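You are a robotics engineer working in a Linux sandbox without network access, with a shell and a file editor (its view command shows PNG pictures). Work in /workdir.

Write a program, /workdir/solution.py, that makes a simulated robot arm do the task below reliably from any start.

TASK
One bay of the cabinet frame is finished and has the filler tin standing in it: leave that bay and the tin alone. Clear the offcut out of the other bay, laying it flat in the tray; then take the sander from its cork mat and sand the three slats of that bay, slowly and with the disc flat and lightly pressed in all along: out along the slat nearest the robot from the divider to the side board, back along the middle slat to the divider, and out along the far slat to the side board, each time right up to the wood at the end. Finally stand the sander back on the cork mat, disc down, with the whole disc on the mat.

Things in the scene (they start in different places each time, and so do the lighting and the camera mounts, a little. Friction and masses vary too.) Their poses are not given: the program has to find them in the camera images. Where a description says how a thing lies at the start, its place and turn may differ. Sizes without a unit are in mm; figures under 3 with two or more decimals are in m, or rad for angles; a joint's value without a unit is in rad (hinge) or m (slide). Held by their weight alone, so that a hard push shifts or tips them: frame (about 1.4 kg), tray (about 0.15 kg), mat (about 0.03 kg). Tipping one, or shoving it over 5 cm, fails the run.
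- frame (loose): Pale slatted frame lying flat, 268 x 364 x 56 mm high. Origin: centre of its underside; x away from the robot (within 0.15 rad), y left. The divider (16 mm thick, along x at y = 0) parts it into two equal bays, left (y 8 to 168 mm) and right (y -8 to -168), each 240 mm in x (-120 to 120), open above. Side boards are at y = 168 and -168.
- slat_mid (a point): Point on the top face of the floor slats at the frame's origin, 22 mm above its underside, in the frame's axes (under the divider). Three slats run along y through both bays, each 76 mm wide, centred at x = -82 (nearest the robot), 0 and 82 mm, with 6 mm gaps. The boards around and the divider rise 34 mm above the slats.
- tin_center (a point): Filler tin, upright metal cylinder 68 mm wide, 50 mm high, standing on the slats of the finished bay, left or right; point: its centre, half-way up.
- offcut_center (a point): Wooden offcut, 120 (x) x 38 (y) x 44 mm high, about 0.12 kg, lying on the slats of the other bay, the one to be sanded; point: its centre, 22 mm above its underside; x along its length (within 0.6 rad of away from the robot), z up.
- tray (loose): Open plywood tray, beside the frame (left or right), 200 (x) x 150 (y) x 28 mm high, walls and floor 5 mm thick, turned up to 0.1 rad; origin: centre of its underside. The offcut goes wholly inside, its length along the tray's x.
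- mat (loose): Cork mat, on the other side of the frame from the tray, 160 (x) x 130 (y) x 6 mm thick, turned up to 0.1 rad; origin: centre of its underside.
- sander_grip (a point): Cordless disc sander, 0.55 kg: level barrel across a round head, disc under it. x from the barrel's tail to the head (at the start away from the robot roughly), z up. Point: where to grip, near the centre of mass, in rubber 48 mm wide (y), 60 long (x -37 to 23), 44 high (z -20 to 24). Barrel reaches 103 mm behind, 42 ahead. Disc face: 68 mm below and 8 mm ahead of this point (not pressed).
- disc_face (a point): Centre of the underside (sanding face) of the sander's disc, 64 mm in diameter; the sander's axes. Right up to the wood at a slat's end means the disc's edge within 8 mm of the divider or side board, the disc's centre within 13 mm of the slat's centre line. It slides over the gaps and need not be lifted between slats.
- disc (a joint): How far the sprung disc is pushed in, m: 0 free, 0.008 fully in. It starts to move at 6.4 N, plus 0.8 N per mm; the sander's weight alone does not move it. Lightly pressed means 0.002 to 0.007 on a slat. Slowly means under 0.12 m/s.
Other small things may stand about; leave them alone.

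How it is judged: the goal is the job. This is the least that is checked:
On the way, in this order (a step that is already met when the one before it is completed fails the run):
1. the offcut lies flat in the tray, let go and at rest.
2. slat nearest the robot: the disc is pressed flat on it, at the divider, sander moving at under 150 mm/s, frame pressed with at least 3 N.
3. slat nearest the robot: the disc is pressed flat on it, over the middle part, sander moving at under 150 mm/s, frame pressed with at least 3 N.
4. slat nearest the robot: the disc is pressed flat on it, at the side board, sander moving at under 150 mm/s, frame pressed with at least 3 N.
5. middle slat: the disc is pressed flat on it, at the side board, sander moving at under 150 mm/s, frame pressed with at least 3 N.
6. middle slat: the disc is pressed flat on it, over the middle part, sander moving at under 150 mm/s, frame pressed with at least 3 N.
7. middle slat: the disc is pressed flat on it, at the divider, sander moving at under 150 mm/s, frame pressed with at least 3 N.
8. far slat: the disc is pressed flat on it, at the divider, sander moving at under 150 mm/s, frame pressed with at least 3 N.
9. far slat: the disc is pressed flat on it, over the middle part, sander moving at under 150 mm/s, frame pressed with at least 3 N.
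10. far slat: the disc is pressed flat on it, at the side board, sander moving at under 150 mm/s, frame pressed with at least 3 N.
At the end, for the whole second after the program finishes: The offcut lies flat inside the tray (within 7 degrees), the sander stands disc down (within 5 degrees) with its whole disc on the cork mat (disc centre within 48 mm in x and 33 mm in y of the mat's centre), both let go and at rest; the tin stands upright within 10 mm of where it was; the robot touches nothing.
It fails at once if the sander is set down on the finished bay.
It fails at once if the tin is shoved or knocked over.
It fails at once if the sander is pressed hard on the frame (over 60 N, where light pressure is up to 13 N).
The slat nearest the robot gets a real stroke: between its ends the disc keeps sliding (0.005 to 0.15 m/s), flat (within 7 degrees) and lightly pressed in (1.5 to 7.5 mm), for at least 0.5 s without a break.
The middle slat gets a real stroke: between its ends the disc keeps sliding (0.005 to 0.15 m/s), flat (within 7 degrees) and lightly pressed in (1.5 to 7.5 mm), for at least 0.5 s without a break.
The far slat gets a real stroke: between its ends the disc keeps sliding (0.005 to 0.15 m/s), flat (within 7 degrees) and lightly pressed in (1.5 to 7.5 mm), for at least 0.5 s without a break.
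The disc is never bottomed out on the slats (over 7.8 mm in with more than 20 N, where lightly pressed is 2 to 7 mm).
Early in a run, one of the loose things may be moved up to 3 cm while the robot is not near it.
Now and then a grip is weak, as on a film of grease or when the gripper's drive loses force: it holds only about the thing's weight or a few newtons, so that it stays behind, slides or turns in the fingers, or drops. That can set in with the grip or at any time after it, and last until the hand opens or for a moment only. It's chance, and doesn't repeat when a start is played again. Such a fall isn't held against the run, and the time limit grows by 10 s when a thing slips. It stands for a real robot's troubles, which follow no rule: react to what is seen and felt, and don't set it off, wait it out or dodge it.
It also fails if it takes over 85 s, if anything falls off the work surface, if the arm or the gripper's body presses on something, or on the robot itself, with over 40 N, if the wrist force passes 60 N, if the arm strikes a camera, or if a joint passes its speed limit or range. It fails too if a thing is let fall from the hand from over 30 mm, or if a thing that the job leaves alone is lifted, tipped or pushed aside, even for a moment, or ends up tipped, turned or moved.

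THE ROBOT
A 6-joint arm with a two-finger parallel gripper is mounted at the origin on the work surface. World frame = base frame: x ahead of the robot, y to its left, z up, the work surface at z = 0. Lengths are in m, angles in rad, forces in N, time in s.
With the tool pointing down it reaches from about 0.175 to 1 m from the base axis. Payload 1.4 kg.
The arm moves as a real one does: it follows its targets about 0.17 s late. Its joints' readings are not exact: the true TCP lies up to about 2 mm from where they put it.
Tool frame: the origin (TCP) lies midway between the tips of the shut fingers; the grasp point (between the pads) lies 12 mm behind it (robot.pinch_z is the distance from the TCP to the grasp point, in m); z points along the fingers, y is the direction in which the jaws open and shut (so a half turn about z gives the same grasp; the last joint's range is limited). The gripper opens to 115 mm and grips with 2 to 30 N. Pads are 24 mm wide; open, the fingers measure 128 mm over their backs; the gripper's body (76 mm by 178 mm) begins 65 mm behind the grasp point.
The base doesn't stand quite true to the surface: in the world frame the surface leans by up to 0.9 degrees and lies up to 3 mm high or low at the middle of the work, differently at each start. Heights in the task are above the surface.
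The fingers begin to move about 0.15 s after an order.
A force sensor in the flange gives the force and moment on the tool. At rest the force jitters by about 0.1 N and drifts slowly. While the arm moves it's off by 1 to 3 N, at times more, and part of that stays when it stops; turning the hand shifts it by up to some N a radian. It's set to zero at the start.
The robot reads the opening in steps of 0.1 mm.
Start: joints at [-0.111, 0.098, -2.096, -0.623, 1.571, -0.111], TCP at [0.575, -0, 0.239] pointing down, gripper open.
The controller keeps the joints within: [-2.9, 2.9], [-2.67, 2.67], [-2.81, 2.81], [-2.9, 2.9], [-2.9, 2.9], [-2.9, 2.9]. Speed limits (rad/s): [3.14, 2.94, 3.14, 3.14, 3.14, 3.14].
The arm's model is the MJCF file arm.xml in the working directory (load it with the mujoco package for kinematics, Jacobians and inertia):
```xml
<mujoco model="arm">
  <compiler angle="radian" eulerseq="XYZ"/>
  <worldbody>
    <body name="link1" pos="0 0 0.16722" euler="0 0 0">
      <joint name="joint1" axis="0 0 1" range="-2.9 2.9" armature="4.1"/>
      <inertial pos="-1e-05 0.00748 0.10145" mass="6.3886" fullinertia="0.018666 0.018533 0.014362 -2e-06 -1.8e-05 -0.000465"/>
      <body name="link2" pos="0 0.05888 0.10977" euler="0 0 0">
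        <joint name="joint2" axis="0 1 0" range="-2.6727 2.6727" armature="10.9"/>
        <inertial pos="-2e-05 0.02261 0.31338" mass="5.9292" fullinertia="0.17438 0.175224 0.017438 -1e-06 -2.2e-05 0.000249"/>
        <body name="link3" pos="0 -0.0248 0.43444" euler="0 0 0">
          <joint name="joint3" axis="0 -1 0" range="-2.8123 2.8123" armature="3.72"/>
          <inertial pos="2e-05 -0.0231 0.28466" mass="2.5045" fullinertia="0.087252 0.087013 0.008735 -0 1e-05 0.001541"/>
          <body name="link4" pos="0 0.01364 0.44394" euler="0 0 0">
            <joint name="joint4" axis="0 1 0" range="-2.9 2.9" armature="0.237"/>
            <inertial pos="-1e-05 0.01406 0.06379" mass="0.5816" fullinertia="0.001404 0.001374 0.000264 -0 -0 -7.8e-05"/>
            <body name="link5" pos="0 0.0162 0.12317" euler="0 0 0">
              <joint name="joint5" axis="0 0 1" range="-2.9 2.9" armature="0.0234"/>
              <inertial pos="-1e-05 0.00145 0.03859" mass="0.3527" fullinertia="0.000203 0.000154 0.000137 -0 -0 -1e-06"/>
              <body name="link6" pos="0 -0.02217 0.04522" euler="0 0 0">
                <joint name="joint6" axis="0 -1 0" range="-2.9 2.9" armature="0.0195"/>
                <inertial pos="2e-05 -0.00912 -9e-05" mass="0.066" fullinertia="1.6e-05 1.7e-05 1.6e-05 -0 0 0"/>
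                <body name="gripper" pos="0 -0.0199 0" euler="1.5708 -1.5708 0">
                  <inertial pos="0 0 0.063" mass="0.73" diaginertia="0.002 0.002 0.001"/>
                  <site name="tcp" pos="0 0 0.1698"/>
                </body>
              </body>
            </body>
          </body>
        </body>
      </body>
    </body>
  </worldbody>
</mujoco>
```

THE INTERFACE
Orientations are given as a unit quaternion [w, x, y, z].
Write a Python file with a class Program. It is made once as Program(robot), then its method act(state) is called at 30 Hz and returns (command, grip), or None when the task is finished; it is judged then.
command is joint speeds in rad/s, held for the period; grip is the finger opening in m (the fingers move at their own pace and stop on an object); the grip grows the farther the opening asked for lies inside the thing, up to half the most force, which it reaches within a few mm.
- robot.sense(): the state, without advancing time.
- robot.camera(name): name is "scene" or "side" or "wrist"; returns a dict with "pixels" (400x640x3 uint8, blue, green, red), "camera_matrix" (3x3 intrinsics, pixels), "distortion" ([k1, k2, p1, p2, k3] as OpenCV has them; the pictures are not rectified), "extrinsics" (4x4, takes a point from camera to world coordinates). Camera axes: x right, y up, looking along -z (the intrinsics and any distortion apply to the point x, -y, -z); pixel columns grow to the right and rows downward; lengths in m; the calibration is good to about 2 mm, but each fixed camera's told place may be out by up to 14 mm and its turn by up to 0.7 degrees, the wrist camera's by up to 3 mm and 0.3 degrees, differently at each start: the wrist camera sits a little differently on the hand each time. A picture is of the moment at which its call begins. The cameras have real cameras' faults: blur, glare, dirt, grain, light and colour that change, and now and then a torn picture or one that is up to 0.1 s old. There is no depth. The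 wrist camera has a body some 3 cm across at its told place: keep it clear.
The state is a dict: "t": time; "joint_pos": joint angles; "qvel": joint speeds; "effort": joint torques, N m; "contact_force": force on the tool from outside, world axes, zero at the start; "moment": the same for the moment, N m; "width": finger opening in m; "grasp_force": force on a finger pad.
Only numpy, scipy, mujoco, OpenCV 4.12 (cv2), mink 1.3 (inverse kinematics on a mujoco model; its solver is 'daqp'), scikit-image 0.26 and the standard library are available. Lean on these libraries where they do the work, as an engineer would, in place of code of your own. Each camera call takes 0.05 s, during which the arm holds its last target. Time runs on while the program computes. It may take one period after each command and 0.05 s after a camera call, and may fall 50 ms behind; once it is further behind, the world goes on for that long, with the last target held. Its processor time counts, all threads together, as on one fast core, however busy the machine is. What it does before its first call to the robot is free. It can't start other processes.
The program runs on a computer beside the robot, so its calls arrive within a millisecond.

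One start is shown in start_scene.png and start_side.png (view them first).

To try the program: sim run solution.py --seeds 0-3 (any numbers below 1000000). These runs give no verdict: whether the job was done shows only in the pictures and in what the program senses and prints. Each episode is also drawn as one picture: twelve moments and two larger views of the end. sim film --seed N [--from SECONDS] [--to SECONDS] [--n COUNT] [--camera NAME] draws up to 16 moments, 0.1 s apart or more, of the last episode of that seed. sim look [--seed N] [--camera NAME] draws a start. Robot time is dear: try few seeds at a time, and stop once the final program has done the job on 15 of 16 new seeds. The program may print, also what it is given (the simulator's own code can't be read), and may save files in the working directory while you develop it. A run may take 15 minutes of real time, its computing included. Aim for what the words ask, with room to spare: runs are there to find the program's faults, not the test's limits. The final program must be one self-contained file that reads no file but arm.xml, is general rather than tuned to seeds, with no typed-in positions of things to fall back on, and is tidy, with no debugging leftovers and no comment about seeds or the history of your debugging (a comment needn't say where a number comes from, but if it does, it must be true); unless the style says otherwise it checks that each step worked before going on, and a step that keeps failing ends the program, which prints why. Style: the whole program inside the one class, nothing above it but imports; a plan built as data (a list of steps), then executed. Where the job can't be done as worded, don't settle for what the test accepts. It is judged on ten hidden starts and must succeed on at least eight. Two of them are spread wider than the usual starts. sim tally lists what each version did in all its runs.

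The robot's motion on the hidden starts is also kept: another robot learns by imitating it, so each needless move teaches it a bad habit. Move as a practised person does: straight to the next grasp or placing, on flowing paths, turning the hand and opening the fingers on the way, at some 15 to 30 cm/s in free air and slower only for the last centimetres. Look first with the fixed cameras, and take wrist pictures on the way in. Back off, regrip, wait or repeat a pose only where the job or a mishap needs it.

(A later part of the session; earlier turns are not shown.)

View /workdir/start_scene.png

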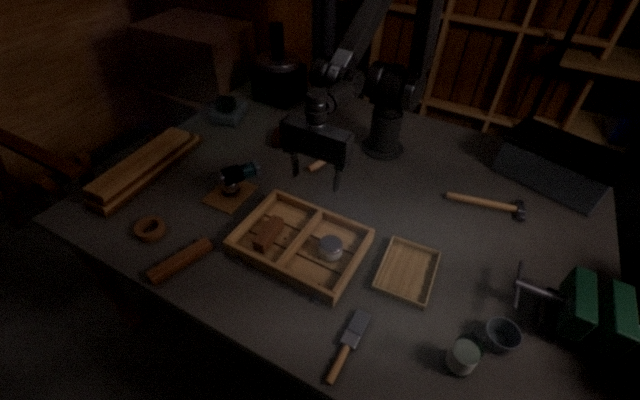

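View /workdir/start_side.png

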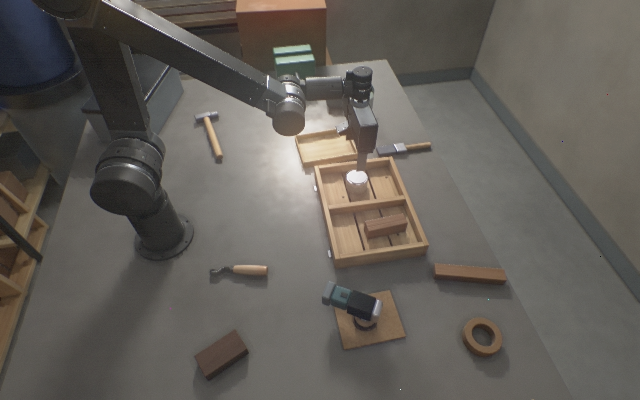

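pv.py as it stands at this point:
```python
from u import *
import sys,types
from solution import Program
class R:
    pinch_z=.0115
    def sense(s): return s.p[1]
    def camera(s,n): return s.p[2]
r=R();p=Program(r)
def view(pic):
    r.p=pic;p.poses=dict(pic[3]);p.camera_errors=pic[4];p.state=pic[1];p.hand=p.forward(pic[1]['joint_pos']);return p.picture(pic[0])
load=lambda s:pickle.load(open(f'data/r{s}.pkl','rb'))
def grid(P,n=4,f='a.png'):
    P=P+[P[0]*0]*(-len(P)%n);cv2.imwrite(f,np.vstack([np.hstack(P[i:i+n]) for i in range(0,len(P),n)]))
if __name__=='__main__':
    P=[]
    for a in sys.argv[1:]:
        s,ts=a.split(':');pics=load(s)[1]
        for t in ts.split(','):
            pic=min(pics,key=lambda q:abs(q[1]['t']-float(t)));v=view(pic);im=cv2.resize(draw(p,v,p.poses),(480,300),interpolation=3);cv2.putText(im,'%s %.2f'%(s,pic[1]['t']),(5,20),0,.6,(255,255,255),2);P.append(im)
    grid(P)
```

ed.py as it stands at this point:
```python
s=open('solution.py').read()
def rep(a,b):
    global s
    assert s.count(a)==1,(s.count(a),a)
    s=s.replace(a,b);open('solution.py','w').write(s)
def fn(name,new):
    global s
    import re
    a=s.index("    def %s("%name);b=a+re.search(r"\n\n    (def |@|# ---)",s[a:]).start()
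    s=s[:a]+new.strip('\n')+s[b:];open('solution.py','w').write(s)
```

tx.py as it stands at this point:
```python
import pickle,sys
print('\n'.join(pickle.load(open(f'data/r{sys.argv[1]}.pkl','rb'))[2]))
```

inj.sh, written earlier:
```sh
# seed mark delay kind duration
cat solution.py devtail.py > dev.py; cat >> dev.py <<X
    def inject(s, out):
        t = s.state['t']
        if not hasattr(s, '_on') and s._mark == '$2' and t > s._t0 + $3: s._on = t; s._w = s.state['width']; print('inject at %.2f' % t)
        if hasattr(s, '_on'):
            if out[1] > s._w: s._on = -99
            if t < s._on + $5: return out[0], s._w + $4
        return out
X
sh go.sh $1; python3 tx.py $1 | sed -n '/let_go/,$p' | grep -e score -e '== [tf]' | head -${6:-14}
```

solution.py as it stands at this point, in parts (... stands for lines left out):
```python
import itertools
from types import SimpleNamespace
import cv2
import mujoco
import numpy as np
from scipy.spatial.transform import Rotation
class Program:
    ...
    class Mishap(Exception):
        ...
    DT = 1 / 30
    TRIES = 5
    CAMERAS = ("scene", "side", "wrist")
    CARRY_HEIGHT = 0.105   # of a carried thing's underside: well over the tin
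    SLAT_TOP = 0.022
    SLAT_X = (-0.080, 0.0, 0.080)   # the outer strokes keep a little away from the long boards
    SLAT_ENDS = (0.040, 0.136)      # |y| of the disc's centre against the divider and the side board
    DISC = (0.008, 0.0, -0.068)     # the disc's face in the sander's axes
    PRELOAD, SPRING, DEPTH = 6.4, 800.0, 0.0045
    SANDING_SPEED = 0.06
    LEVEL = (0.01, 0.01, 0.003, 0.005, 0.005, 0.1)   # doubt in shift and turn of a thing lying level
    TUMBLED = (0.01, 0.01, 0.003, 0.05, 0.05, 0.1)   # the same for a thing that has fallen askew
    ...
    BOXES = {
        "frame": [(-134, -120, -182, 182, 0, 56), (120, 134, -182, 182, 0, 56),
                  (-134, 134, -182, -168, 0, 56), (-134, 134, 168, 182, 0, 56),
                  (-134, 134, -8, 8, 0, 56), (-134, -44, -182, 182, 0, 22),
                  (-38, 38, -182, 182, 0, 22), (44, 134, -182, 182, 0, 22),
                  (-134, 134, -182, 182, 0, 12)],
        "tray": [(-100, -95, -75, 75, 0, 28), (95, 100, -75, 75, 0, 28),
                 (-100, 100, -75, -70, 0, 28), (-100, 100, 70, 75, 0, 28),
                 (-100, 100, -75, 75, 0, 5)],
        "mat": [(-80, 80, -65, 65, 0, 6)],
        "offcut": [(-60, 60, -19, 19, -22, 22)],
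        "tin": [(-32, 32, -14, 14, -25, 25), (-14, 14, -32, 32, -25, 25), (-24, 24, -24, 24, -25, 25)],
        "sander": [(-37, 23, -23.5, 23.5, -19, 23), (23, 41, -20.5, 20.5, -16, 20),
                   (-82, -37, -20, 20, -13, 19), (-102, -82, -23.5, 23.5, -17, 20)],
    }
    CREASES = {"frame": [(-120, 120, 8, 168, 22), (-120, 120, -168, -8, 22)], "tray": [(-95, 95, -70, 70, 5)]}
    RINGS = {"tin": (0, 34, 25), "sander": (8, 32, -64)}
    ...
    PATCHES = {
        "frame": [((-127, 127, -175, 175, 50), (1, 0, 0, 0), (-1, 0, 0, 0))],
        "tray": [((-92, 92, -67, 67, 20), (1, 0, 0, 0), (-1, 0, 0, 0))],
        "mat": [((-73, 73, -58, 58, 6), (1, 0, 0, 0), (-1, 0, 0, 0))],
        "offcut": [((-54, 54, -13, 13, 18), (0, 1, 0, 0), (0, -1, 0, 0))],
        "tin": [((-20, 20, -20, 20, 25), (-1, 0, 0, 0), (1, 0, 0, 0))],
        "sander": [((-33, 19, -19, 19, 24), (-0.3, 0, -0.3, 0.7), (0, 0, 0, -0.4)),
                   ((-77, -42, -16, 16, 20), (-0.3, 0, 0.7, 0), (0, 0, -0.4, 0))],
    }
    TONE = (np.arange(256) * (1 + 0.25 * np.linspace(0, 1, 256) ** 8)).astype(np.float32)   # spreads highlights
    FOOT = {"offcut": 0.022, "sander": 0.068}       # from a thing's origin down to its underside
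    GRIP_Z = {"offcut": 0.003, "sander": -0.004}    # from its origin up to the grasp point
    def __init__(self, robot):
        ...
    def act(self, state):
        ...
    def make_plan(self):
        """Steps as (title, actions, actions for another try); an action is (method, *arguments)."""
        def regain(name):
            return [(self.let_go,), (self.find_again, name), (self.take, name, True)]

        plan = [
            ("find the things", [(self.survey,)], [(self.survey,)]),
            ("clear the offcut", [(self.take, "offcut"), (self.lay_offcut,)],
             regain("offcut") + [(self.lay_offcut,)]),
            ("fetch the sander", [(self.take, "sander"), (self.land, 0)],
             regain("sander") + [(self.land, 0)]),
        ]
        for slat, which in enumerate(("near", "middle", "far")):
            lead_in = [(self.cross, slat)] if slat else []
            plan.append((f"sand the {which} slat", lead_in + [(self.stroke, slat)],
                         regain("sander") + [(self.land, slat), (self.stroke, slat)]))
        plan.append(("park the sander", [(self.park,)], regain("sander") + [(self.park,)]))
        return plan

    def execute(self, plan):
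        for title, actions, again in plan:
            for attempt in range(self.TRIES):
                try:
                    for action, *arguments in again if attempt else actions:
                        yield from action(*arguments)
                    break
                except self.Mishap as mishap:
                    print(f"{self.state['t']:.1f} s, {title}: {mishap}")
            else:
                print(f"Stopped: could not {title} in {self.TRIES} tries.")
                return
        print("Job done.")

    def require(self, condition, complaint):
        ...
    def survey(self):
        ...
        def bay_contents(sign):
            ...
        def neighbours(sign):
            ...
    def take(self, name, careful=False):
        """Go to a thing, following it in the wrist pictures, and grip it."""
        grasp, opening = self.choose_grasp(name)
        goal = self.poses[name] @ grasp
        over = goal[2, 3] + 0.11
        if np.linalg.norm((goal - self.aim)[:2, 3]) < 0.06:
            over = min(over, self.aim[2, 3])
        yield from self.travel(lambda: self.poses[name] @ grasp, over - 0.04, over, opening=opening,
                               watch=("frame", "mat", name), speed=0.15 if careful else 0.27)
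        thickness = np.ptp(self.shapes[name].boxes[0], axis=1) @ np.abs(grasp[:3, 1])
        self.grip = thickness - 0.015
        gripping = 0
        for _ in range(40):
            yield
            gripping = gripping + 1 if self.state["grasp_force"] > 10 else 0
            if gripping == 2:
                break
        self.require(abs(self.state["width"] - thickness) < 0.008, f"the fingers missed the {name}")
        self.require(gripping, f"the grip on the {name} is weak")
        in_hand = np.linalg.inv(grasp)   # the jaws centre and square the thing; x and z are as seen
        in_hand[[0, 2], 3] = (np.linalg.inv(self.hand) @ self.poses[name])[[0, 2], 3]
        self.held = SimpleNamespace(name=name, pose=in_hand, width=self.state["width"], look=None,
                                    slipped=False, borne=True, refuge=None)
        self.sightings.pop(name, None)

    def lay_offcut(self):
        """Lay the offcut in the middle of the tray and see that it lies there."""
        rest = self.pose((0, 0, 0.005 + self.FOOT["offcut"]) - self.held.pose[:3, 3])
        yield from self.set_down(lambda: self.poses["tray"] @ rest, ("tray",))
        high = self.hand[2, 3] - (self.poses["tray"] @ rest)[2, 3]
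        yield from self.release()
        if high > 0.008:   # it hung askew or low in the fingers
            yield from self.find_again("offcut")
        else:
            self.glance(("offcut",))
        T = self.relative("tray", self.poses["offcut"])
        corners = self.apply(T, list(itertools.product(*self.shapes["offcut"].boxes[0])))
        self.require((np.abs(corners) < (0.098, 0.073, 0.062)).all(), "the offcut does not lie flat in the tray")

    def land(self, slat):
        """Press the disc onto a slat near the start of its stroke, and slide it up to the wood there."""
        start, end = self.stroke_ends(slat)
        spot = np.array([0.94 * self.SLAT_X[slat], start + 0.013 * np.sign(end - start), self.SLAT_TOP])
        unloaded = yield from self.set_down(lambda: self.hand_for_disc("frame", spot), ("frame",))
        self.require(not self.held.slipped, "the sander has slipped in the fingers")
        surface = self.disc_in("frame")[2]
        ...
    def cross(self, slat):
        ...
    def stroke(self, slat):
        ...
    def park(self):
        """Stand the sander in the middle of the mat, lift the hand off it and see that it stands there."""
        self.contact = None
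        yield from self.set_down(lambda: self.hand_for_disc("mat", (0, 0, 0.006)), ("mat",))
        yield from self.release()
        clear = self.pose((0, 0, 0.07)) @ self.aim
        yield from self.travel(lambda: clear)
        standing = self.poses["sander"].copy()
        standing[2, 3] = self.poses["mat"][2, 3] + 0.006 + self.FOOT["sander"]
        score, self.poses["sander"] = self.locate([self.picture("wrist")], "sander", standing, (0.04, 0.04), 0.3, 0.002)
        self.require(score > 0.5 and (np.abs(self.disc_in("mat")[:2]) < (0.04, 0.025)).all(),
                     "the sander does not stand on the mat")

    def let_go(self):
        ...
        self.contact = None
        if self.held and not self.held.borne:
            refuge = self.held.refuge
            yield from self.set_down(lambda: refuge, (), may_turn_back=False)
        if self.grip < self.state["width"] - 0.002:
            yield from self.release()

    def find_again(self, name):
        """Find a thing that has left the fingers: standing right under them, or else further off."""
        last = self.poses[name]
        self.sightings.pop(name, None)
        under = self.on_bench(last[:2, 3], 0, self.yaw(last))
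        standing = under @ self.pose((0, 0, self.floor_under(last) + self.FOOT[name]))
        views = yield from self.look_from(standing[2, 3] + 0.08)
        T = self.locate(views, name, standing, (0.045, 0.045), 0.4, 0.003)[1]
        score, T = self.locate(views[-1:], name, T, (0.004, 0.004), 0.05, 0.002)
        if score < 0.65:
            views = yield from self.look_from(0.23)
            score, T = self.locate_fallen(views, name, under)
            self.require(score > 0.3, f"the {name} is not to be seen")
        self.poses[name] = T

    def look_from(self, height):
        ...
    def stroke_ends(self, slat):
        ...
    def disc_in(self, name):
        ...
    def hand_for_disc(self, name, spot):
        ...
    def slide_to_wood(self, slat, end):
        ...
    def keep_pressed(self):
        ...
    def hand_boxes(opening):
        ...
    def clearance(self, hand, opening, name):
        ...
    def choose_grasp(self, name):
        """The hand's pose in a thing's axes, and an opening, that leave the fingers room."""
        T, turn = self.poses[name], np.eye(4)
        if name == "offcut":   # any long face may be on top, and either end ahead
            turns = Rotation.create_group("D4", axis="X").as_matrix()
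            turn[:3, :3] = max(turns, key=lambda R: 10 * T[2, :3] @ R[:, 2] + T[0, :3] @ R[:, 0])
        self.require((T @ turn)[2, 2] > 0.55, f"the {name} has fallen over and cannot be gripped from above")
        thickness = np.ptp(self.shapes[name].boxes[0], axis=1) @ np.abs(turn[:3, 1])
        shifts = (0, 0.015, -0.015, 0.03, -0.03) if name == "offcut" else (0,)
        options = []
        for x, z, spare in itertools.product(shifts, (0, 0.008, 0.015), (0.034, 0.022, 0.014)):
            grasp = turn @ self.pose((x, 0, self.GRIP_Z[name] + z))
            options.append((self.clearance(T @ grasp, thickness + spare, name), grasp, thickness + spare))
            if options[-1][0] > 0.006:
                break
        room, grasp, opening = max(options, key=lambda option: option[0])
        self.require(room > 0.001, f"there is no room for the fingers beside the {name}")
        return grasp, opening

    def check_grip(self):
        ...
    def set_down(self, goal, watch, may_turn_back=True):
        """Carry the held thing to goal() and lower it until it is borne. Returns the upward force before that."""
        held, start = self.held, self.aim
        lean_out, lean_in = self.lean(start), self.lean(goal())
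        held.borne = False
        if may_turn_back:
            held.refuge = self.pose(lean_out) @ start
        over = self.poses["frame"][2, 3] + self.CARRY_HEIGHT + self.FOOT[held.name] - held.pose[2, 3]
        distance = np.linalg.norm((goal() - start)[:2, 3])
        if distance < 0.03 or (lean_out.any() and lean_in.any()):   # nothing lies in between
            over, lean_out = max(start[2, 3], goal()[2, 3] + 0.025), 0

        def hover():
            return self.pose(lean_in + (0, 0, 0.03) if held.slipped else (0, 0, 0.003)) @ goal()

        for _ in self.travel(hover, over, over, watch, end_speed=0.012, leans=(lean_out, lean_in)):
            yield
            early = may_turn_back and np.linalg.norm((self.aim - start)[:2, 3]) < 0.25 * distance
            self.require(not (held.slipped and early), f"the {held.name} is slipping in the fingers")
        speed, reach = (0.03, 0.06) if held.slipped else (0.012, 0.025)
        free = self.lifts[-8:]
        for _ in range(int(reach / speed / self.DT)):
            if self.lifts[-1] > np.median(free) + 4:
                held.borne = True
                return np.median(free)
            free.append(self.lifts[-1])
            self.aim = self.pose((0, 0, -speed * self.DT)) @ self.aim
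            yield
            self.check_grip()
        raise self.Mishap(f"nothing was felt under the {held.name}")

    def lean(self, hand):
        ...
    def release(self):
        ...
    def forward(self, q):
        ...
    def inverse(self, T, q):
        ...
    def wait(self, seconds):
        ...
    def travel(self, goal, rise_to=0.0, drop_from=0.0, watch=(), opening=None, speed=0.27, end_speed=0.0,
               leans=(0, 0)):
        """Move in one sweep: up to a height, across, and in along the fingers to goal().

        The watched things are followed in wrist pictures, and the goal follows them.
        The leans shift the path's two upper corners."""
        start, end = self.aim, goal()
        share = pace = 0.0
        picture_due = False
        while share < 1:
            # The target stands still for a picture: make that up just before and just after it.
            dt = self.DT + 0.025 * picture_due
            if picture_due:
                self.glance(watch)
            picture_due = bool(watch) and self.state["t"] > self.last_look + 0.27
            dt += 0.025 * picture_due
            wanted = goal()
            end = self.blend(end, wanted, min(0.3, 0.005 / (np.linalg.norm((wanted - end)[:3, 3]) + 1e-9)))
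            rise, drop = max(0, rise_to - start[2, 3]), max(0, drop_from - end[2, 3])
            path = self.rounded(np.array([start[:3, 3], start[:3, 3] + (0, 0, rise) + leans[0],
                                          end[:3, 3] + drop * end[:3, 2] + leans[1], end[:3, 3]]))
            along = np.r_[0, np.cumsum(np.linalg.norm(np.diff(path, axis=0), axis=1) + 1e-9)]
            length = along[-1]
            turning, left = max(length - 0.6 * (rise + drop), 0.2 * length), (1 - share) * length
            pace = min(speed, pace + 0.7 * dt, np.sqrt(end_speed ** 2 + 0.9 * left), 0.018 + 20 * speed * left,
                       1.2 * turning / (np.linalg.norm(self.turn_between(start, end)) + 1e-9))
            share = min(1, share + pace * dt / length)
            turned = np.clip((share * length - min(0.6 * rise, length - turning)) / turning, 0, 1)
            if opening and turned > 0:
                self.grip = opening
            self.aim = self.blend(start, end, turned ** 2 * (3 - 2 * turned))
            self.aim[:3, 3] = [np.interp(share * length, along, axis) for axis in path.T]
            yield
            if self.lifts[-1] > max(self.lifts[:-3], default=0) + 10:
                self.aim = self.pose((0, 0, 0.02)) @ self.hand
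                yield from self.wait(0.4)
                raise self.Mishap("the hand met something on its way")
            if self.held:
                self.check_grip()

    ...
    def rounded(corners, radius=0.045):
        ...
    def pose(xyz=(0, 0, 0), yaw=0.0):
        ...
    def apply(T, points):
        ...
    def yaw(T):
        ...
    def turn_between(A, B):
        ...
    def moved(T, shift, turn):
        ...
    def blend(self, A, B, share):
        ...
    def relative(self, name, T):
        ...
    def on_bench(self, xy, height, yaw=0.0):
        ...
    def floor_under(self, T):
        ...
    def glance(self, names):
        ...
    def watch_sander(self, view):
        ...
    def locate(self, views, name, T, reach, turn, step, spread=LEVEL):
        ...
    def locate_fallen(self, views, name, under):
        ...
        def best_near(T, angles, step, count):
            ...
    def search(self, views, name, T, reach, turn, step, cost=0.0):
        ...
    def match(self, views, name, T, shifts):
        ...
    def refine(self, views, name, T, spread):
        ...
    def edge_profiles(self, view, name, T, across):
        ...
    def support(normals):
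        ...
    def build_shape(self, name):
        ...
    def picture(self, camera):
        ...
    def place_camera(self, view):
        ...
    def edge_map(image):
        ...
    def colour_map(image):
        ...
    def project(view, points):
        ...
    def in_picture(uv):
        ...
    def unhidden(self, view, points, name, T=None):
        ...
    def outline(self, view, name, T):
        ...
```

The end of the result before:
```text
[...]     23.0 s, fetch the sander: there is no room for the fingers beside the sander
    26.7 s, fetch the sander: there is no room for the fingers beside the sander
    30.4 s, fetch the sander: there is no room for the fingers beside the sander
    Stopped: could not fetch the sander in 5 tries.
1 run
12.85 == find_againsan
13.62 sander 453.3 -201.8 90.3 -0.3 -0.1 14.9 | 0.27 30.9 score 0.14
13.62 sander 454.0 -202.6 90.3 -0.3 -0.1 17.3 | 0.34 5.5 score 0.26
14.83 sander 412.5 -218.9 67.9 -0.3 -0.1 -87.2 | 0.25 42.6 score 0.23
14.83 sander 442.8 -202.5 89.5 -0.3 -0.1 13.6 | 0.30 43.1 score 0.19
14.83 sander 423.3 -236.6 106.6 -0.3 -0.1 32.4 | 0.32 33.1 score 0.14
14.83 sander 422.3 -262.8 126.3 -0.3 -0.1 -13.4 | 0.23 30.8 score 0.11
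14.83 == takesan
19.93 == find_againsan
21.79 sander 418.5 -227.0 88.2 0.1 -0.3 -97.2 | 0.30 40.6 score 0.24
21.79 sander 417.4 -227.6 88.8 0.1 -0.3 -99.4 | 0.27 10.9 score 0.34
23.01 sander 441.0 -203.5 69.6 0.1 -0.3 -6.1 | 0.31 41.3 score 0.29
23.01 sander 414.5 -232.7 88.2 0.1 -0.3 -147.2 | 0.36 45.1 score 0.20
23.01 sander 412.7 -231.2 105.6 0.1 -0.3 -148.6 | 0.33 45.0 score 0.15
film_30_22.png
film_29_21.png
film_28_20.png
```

```bash
cd /workdir; python3 pv.py 20:4.2,7.2,9,9.6 22:12.2,14.88,14.95,17.5,18.5,19.4,23.06,23.15; mv a.png b.png; python3 - <<'E'
from pv import *
for s,a,b in((20,3.9,4.6),(22,11.9,12.6)):
  for l in load(s)[0]:
    if a<l['t']<b: print(round(l['t'],2),l['hand'][:3,3].round(3),l['contact_force'].round(1),round(l['grasp_force'],1),round(l['width'],4))
E
```

View /workdir/b.png

```text
3.92 [0.437 0.101 0.137] [ 1.8 -1.  -0. ] 15.0 0.0379
3.96 [0.437 0.109 0.137] [ 1.  -1.4 -0.8] 15.0 0.0379
3.99 [0.435 0.118 0.137] [ 1.5  0.4 -1.2] 15.0 0.0379
4.03 [0.434 0.128 0.136] [ 0.6  0.4 -0.4] 0.0 0.0385
4.06 [0.434 0.137 0.136] [1.7 0.9 0.9] 0.0 0.0403
4.09 [0.433 0.146 0.134] [0.2 1.6 1.1] 0.0 0.0411
4.17 [0.432 0.165 0.126] [-0.7  0.3  0.4] 0.0 0.0417
4.21 [0.431 0.17  0.121] [ 0.8 -0.1  0.8] 0.0 0.0418
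4.24 [0.43  0.173 0.116] [-0.  -0.1  0.6] 0.0 0.0418
4.28 [0.429 0.176 0.11 ] [-0.5 -0.4 -0.3] 0.0 0.0418
4.31 [0.429 0.178 0.105] [-0.7  0.7 -0.1] 0.0 0.0418
4.34 [0.428 0.179 0.1  ] [-0.1  1.  -0.3] 0.0 0.0413
4.38 [0.428 0.18  0.095] [-0.6  0.2  0.3] 0.0 0.0384
4.41 [0.428 0.181 0.091] [0.5 0.5 0.5] 0.0 0.0343
4.49 [0.428 0.181 0.08 ] [0.3 1.1 0.8] 0.0 0.0253
4.53 [0.428 0.181 0.077] [0.6 2.  1. ] 0.0 0.0242
4.56 [0.427 0.181 0.074] [0.7 1.3 1.1] 0.0 0.0236
4.59 [0.427 0.181 0.071] [ 0.1  1.  -0.9] 0.0 0.0232
11.92 [ 0.451 -0.264  0.169] [-0.5 -1.3 -3.4] 17.2 0.0479
11.95 [ 0.454 -0.256  0.169] [-0.9 -1.7 -4.1] 17.2 0.0479
11.98 [ 0.457 -0.247  0.169] [-1.6 -1.8 -4.8] 17.2 0.0479
12.02 [ 0.46  -0.239  0.17 ] [-1.4 -0.  -0.5] 0.0 0.0484
12.05 [ 0.464 -0.23   0.17 ] [-0.6 -0.1  0.2] 0.0 0.0502
12.08 [ 0.467 -0.222  0.171] [-0.3 -0.4  0.2] 0.0 0.0511
12.17 [ 0.476 -0.203  0.171] [0.7 0.8 0.4] 0.0 0.0517
12.2 [ 0.479 -0.196  0.17 ] [-0.1 -0.   0.8] 0.0 0.0519
12.23 [ 0.482 -0.19   0.169] [-1.  -0.1  0.3] 0.0 0.0519
12.27 [ 0.485 -0.185  0.167] [ 0.2 -0.9 -0.2] 0.0 0.0519
12.3 [ 0.488 -0.181  0.165] [ 0.4 -0.9  0.5] 0.0 0.0519
12.33 [ 0.49  -0.177  0.161] [-0.3 -0.8  0.3] 0.0 0.0513
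12.37 [ 0.492 -0.174  0.157] [-0.4 -0.3  0.9] 0.0 0.0484
12.4 [ 0.493 -0.172  0.152] [-0.3 -0.5  0.9] 0.0 0.0444
12.48 [ 0.495 -0.168  0.141] [-1.6 -0.6  1.6] 0.0 0.0347
12.52 [ 0.495 -0.167  0.137] [-0.  -0.4  0.4] 0.0 0.0334
12.55 [ 0.494 -0.166  0.133] [-1.   0.3  0.1] 0.0 0.0326
12.58 [ 0.493 -0.164  0.13 ] [-0.1 -0.5 -0.1] 0.0 0.0323
```

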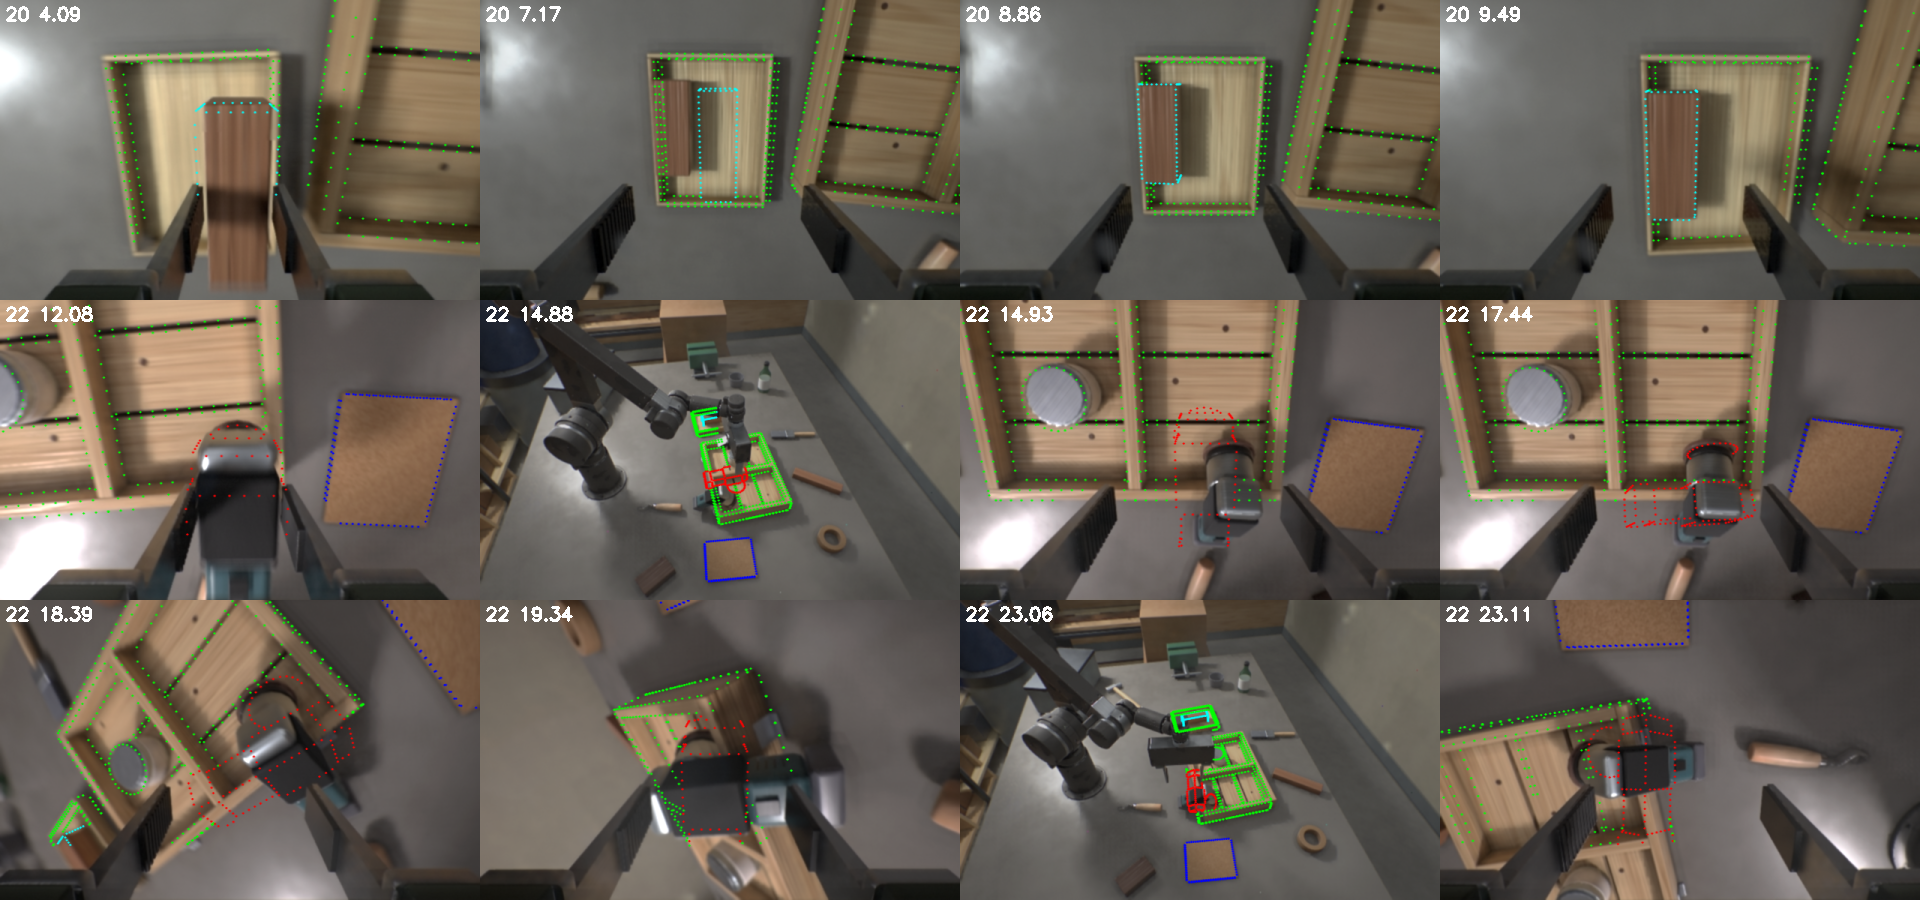

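```bash
cd /workdir; cp data/r22.pkl data/rB22.pkl; cp data/r20.pkl data/rB20.pkl; python3 - <<'E'
from ed import *
fn("locate_fallen",'''
    def locate_fallen(self, views, name, under):
        """(score, pose) of a thing that fell near the pose `under` on the bench, level or askew."""
        score, level = max((self.locate(views, name, under @ self.pose((0, 0, floor + self.FOOT[name])),
                                        (0.12, 0.12), 1.2, 0.005)
                            for floor in (0.003, self.SLAT_TOP, 0.056)), key=lambda found: found[0])
        if score > 0.65:
            return score, level

        def best(views, starts, angles, step, steps, count):
            shifts = step * np.array(list(itertools.product(*(range(-n, n + 1) for n in steps))))
            found = []
            for T, attitude in itertools.product(starts, itertools.product(*angles)):
                trial = self.moved(T, 0, T[:3, :3] @ Rotation.from_euler("xyz", attitude).as_rotvec())
                scores = self.match(views, name, trial, shifts)
                found.append((scores.max(), self.pose(shifts[scores.argmax()]) @ trial))
            return sorted(found, key=lambda f: -f[0])[:count]

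        hazy = [SimpleNamespace(**{**vars(view), "edges": 2 * cv2.GaussianBlur(view.edges, (0, 0), 1.3 / view.scale)})
                for view in views]
        rolls, pitches, yaws = (range(-4, 5), range(-3, 3), range(-2, 3)) if name == "sander" else (
            range(-1, 3), range(-2, 3), range(-4, 5))
        rough = best(hazy, [under @ self.pose((0, 0, 0.06))], [0.35 * np.array(a) for a in (rolls, pitches, yaws)],
                     0.011, (8, 10, 4), 8)
        for turn, step, count in ((0.14, 0.004, 3), (0.08, 0.003, 2), (0.05, 0.002, 1), (0.03, 0.001, 1)):
            rough = best(views, [T for _, T in rough], [(-turn, 0, turn)] * 3, step, (3, 3, 3), count)
        askew_score, askew = rough[0]
        if askew_score < score + 0.08:
            return score, level
        return askew_score, self.refine(views, name, askew, self.TUMBLED)[0]
''')
E
cat > t7.py <<'E'
from pv import *
P=[]
for a in sys.argv[1:]:
    s,t,n=a.split(':');pics=load(s)[1];i=min([i for i,q in enumerate(pics) if q[0]=='scene'],key=lambda i:abs(pics[i][1]['t']-float(t)))
    V=[view(q) for q in pics[i:i+3]];L=p.poses[n];t=time.time()
    sc,T=p.locate_fallen(V,n,p.on_bench(L[:2,3],0,p.yaw(L)));print(a,sc,six(T),time.time()-t,[p.match([v],n,T,np.zeros((1,3))) for v in V])
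    for v in V:
        z=3 if v.scale==1 else 1.5;im=draw(p,v,{n:T},z);c=(p.project(v,T[:3,3])*z).astype(int);P.append(cv2.getRectSubPix(im,(400,400),(int(c[0]),int(c[1]))))
grid(P,3)
E
OMP_NUM_THREADS=1 python3 t7.py B22:14.8:sander A0:20.9:sander B20:7.1:offcut
```

View /workdir/a.png

```text
B22:14.8:sander 0.6620637724796931 [ 425.91 -201.9    87.96    3.22  -42.29   -7.1 ] 3.5481865406036377 [array([0.2728]), array([0.9272]), array([0.6933])]
A0:20.9:sander 0.746339904765288 [468.64 205.13  61.15  -6.93  13.72   1.47] 3.546959161758423 [array([0.7894]), array([0.489]), array([0.9])]
B20:7.1:offcut 0.6566471209128698 [428.81 236.91  23.17  -0.25   0.18   5.58] 0.25310468673706055 [array([0.3742]), array([0.4551]), array([1.1407])]
```

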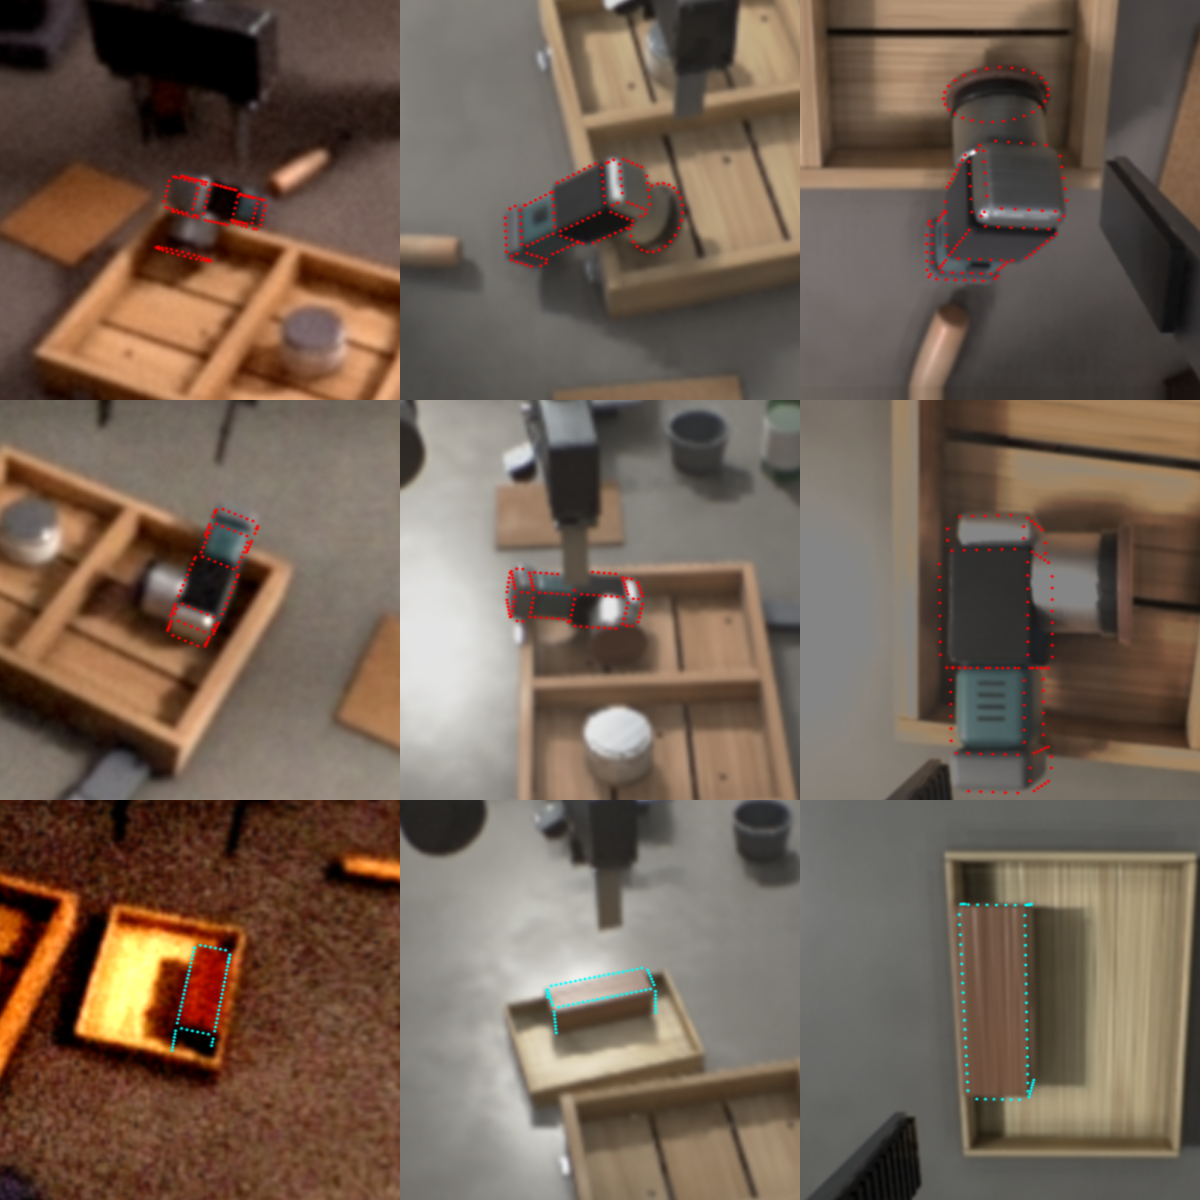

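```bash
cd /workdir; python3 - <<'E'
from ed import *
rep('''                found.append((scores.max(), self.pose(shifts[scores.argmax()]) @ trial))
''','''                trial = self.pose(shifts[scores.argmax()]) @ trial
                lowest = min(self.apply(trial, self.shapes[name].points), key=lambda point: point[2])
                sunk = lowest[2] < self.on_bench(lowest[:2], self.floor_under(self.pose(lowest)) - 0.012)[2, 3]
                found.append((scores.max() - sunk, trial))
''')
rep('''        def regain(name):
            return [(self.let_go,), (self.find_again, name), (self.take, name, True)]
''','''        def regain(name, in_place=None):
            return [(self.let_go,), (self.find_again, name, in_place), (self.take, name, True)]
''')
rep('''an action is (method, *arguments)."""''','''an action is (method, *arguments).

        An action raises Mishap if it fails, and returns True if nothing more is needed for its step."""''')
rep('regain("offcut") +','regain("offcut", self.offcut_in_tray) +')
rep('''regain("sander") + [(self.park,)]''','''regain("sander", self.sander_on_mat) + [(self.park,)]''')
rep('''                        yield from action(*arguments)
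''','''                        if (yield from action(*arguments)):
                            break
''')
fn("lay_offcut",'''
    def lay_offcut(self):
        """Lay the offcut in the middle of the tray and see that it lies there."""
        rest = self.pose((0, 0, 0.005 + self.FOOT["offcut"]) - self.held.pose[:3, 3])
        yield from self.set_down(lambda: self.poses["tray"] @ rest, ("tray",))
        high = self.hand[2, 3] - (self.poses["tray"] @ rest)[2, 3]
        yield from self.release()
        self.require(high < 0.008, "the offcut hung low or askew in the fingers")
        self.glance(("offcut",))
        self.require(self.offcut_in_tray(), "the offcut does not lie flat in the tray")

    def offcut_in_tray(self):
        T = self.relative("tray", self.poses["offcut"])
        corners = self.apply(T, list(itertools.product(*self.shapes["offcut"].boxes[0])))
        return (np.abs(corners) < (0.09, 0.066, 0.058)).all() and abs(T[0, 0]) > 0.98
''')
rep('''        self.require(score > 0.5 and (np.abs(self.disc_in("mat")[:2]) < (0.04, 0.025)).all(),
                     "the sander does not stand on the mat")
''','''        self.require(score > 0.45 and self.sander_on_mat(), "the sander is not seen standing on the mat")

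    def sander_on_mat(self):
        return self.poses["sander"][2, 2] > 0.997 and (np.abs(self.disc_in("mat")[:2]) < (0.04, 0.025)).all()
''')
rep('''    def find_again(self, name):
        """Find a thing that has left the fingers: standing right under them, or else further off."""''','''    def find_again(self, name, in_place):
        """Find a thing that has left the fingers: standing right under them, or else further off.

        Returns whether it already is where it belongs, by the test in_place, if one is given."""''')
rep('''            score, T = self.locate_fallen(views, name, under)
            self.require(score > 0.3, f"the {name} is not to be seen")
        self.poses[name] = T
''','''            for other in ("frame", "tin", "tray", "mat"):   # the fall may have shifted them
                shifted = self.search(views, other, self.poses[other], (0.03, 0.03), 0.1, 0.003, cost=0.05)[1]
                self.poses[other] = shifted
            score, T = self.locate_fallen(views, name, under)
            self.require(score > 0.35, f"the {name} is not to be seen")
        self.poses[name] = T
        return in_place is not None and in_place()
''')
rep('''                shifted = self.search(views, other, self.poses[other], (0.03, 0.03), 0.1, 0.003, cost=0.05)[1]
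                self.poses[other] = shifted
''','''                self.poses[other] = self.search(views, other, self.poses[other], (0.03, 0.03), 0.1, 0.003, 0.05)[1]
''')
rep('''        self.require((T @ turn)[2, 2] > 0.55, f"the {name} has fallen over and cannot be gripped from above")
''','''        else:   # the hand follows a leaning sander's pitch only so far
            pitch = np.arctan2(T[2, 0], T[2, 2])
            turn = self.moved(turn, 0, (0, np.clip(pitch - np.clip(pitch, -0.45, 0.45), -0.6, 0.9), 0))
        self.require((T @ turn)[2, 2] > 0.6, f"the {name} has fallen over and cannot be gripped from above")
''')
rep('''        yield from self.travel(lambda: self.poses[name] @ grasp, over - 0.04, over, opening=opening,
                               watch=("frame", "mat", name), speed=0.15 if careful else 0.27)''','''        along_fingers = max(0, over - goal[2, 3]) * (goal[:3, 2] - (0, 0, 1))
        yield from self.travel(lambda: self.poses[name] @ grasp, over - 0.04, over, ("frame", "mat", name), opening,
                               speed=0.15 if careful else 0.27, leans=(0, along_fingers))''')
rep("end[:3, 3] + drop * end[:3, 2] + leans[1]","end[:3, 3] + (0, 0, drop) + leans[1]")
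rep("across, and in along the fingers to goal().","across, and down to goal().")
rep('''        over = self.poses["frame"][2, 3] + self.CARRY_HEIGHT + self.FOOT[held.name] - held.pose[2, 3]
        distance = np.linalg.norm((goal() - start)[:2, 3])
        if distance < 0.03 or (lean_out.any() and lean_in.any()):   # nothing lies in between
''','''        over = self.poses["frame"][2, 3] + self.CARRY_HEIGHT + self.FOOT[held.name] - held.pose[2, 3]
        distance = np.linalg.norm((goal() - start)[:2, 3])
        level = np.abs(self.poses[held.name][2, :3]).max() > 0.99
        if level and (distance < 0.03 or lean_out.any() and lean_in.any()):   # nothing lies in between
''')
rep('''        if may_turn_back:
            held.refuge = self.pose(lean_out) @ start
''','''        if may_turn_back:
            held.refuge = self.pose(lean_out) @ start
''')
E
OMP_NUM_THREADS=1 python3 t7.py B22:14.8:sander A0:20.9:sander; sh inj.sh 22 land0 1.0 0.004 0.3;  sh inj.sh 2 lay_offcut 0.65 0.004 0.3; ls -t pics | head -2
```

```text
B22:14.8:sander 0.6620637724796931 [ 425.91 -201.9    87.96    3.22  -42.29   -7.1 ] 3.5918941497802734 [array([0.2728]), array([0.9272]), array([0.6933])]
A0:20.9:sander 0.7255847106377283 [468.93 203.81  58.77 -88.49  -0.8   21.63] 3.3835113048553467 [array([0.5733]), array([0.5535]), array([0.9792])]
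seed 22: ran (52.59 s, 10.93 s of it while the program computed)
  peaks (forces smoothed over 0.04 s; joint_speed as a share of its limit): {'wrist_N': 8.91, 'joint_speed': 0.69}
    inject at 11.92
    12.6 s, fetch the sander: the sander slipped out of the fingers
    22.6 s, fetch the sander: the sander is slipping in the fingers
    Job done.
1 run
12.92 == find_againsan
13.68 sander 451.1 -208.0 90.0 -0.3 -0.1 6.4 | 0.34 42.1 score 0.12
13.68 sander 451.1 -207.3 89.6 -0.3 -0.1 10.5 | 0.38 6.7 score 0.16
14.92 sander 429.9 -214.4 68.1 -0.3 -0.1 -62.1 | 0.33 50.1 score 0.18
14.92 sander 394.6 -274.9 87.5 -0.3 -0.1 -39.6 | 0.36 35.6 score 0.11
14.92 sander 417.2 -258.7 121.0 -0.3 -0.1 -17.3 | 0.24 30.8 score 0.08
14.92 == takesan
25.02 == find_againsan
26.36 sander 462.7 -168.7 87.9 -0.5 -0.1 -3.3 | 0.32 31.4 score 0.32
26.36 sander 463.3 -168.8 88.6 -0.5 -0.1 -3.0 | 0.33 11.1 score 0.62
27.58 sander 453.7 -165.1 70.8 -0.5 -0.1 -1.3 | 0.31 38.7 score 0.49
27.58 sander 462.5 -168.3 88.4 -0.5 -0.1 -3.7 | 0.33 43.8 score 0.42
27.58 sander 448.4 -210.9 120.3 -0.5 -0.1 -74.8 | 0.28 47.7 score 0.20
27.58 == takesan
seed 2: ran (25.49 s, 8.69 s of it while the program computed)
  peaks (forces smoothed over 0.04 s; joint_speed as a share of its limit): {'wrist_N': 6.41, 'joint_speed': 0.27}
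    inject at 3.52
    4.2 s, clear the offcut: the offcut slipped out of the fingers
    7.3 s, clear the offcut: the fingers missed the offcut
    15.4 s, clear the offcut: the fingers missed the offcut
    17.5 s, clear the offcut: there is no room for the fingers beside the offcut
    21.3 s, clear the offcut: there is no room for the fingers beside the offcut
    Stopped: could not clear the offcut in 5 tries.
1 run
4.24 == find_againoff
4.74 offcut 504.7 -63.0 44.2 0.1 -0.1 -5.9 | 0.36 22.7 score 0.28
4.74 offcut 509.2 -63.0 44.3 0.2 -0.0 -5.5 | 0.59 18.4 score 0.70
4.74 == takeoff
7.31 == find_againoff
8.28 offcut 560.2 -94.1 41.8 0.1 -0.1 -8.3 | 0.34 24.8 score 0.29
8.28 offcut 564.5 -87.9 41.8 0.1 -0.1 -6.9 | 0.51 0.0 score 0.22
9.62 offcut 450.4 49.4 25.8 0.2 -0.1 -73.5 | 0.33 19.0 score 0.25
9.62 offcut 523.1 -89.1 42.5 0.2 -0.1 -13.1 | 0.34 29.0 score 0.26
9.62 offcut 518.7 54.6 76.5 0.2 -0.1 13.7 | 0.39 26.3 score 0.39
9.62 == takeoff
15.38 == find_againoff
16.11 offcut 511.2 -40.6 42.0 0.2 -0.1 3.0 | 0.32 15.0 score 0.25
16.11 offcut 511.7 -43.4 41.9 0.2 -0.1 -0.4 | 0.33 5.8 score 0.46
film_32_2.png
film_31_22.png
```

```bash
cd /workdir; cp data/r2.pkl data/rC2.pkl; cp data/r22.pkl data/rC22.pkl; python3 pv.py 2:4.79,4.85,6,6.8,9.67,9.72,13.5,14.7 22:19.5,21,21.9,22.5,26.41,26.46,27.7,31.5; python3 tx.py 22 | grep shift | head -12 | xargs
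```

View /workdir/a.png

```text
10.88 shift 0 11.20 shift 0 11.52 shift 0 11.83 shift 0 12.15 shift -23 12.47 shift -5 22.44 shift 0 34.82 shift 0 35.13 shift 0 35.45 shift 0 35.77 shift 1 37.65 shift 0
```

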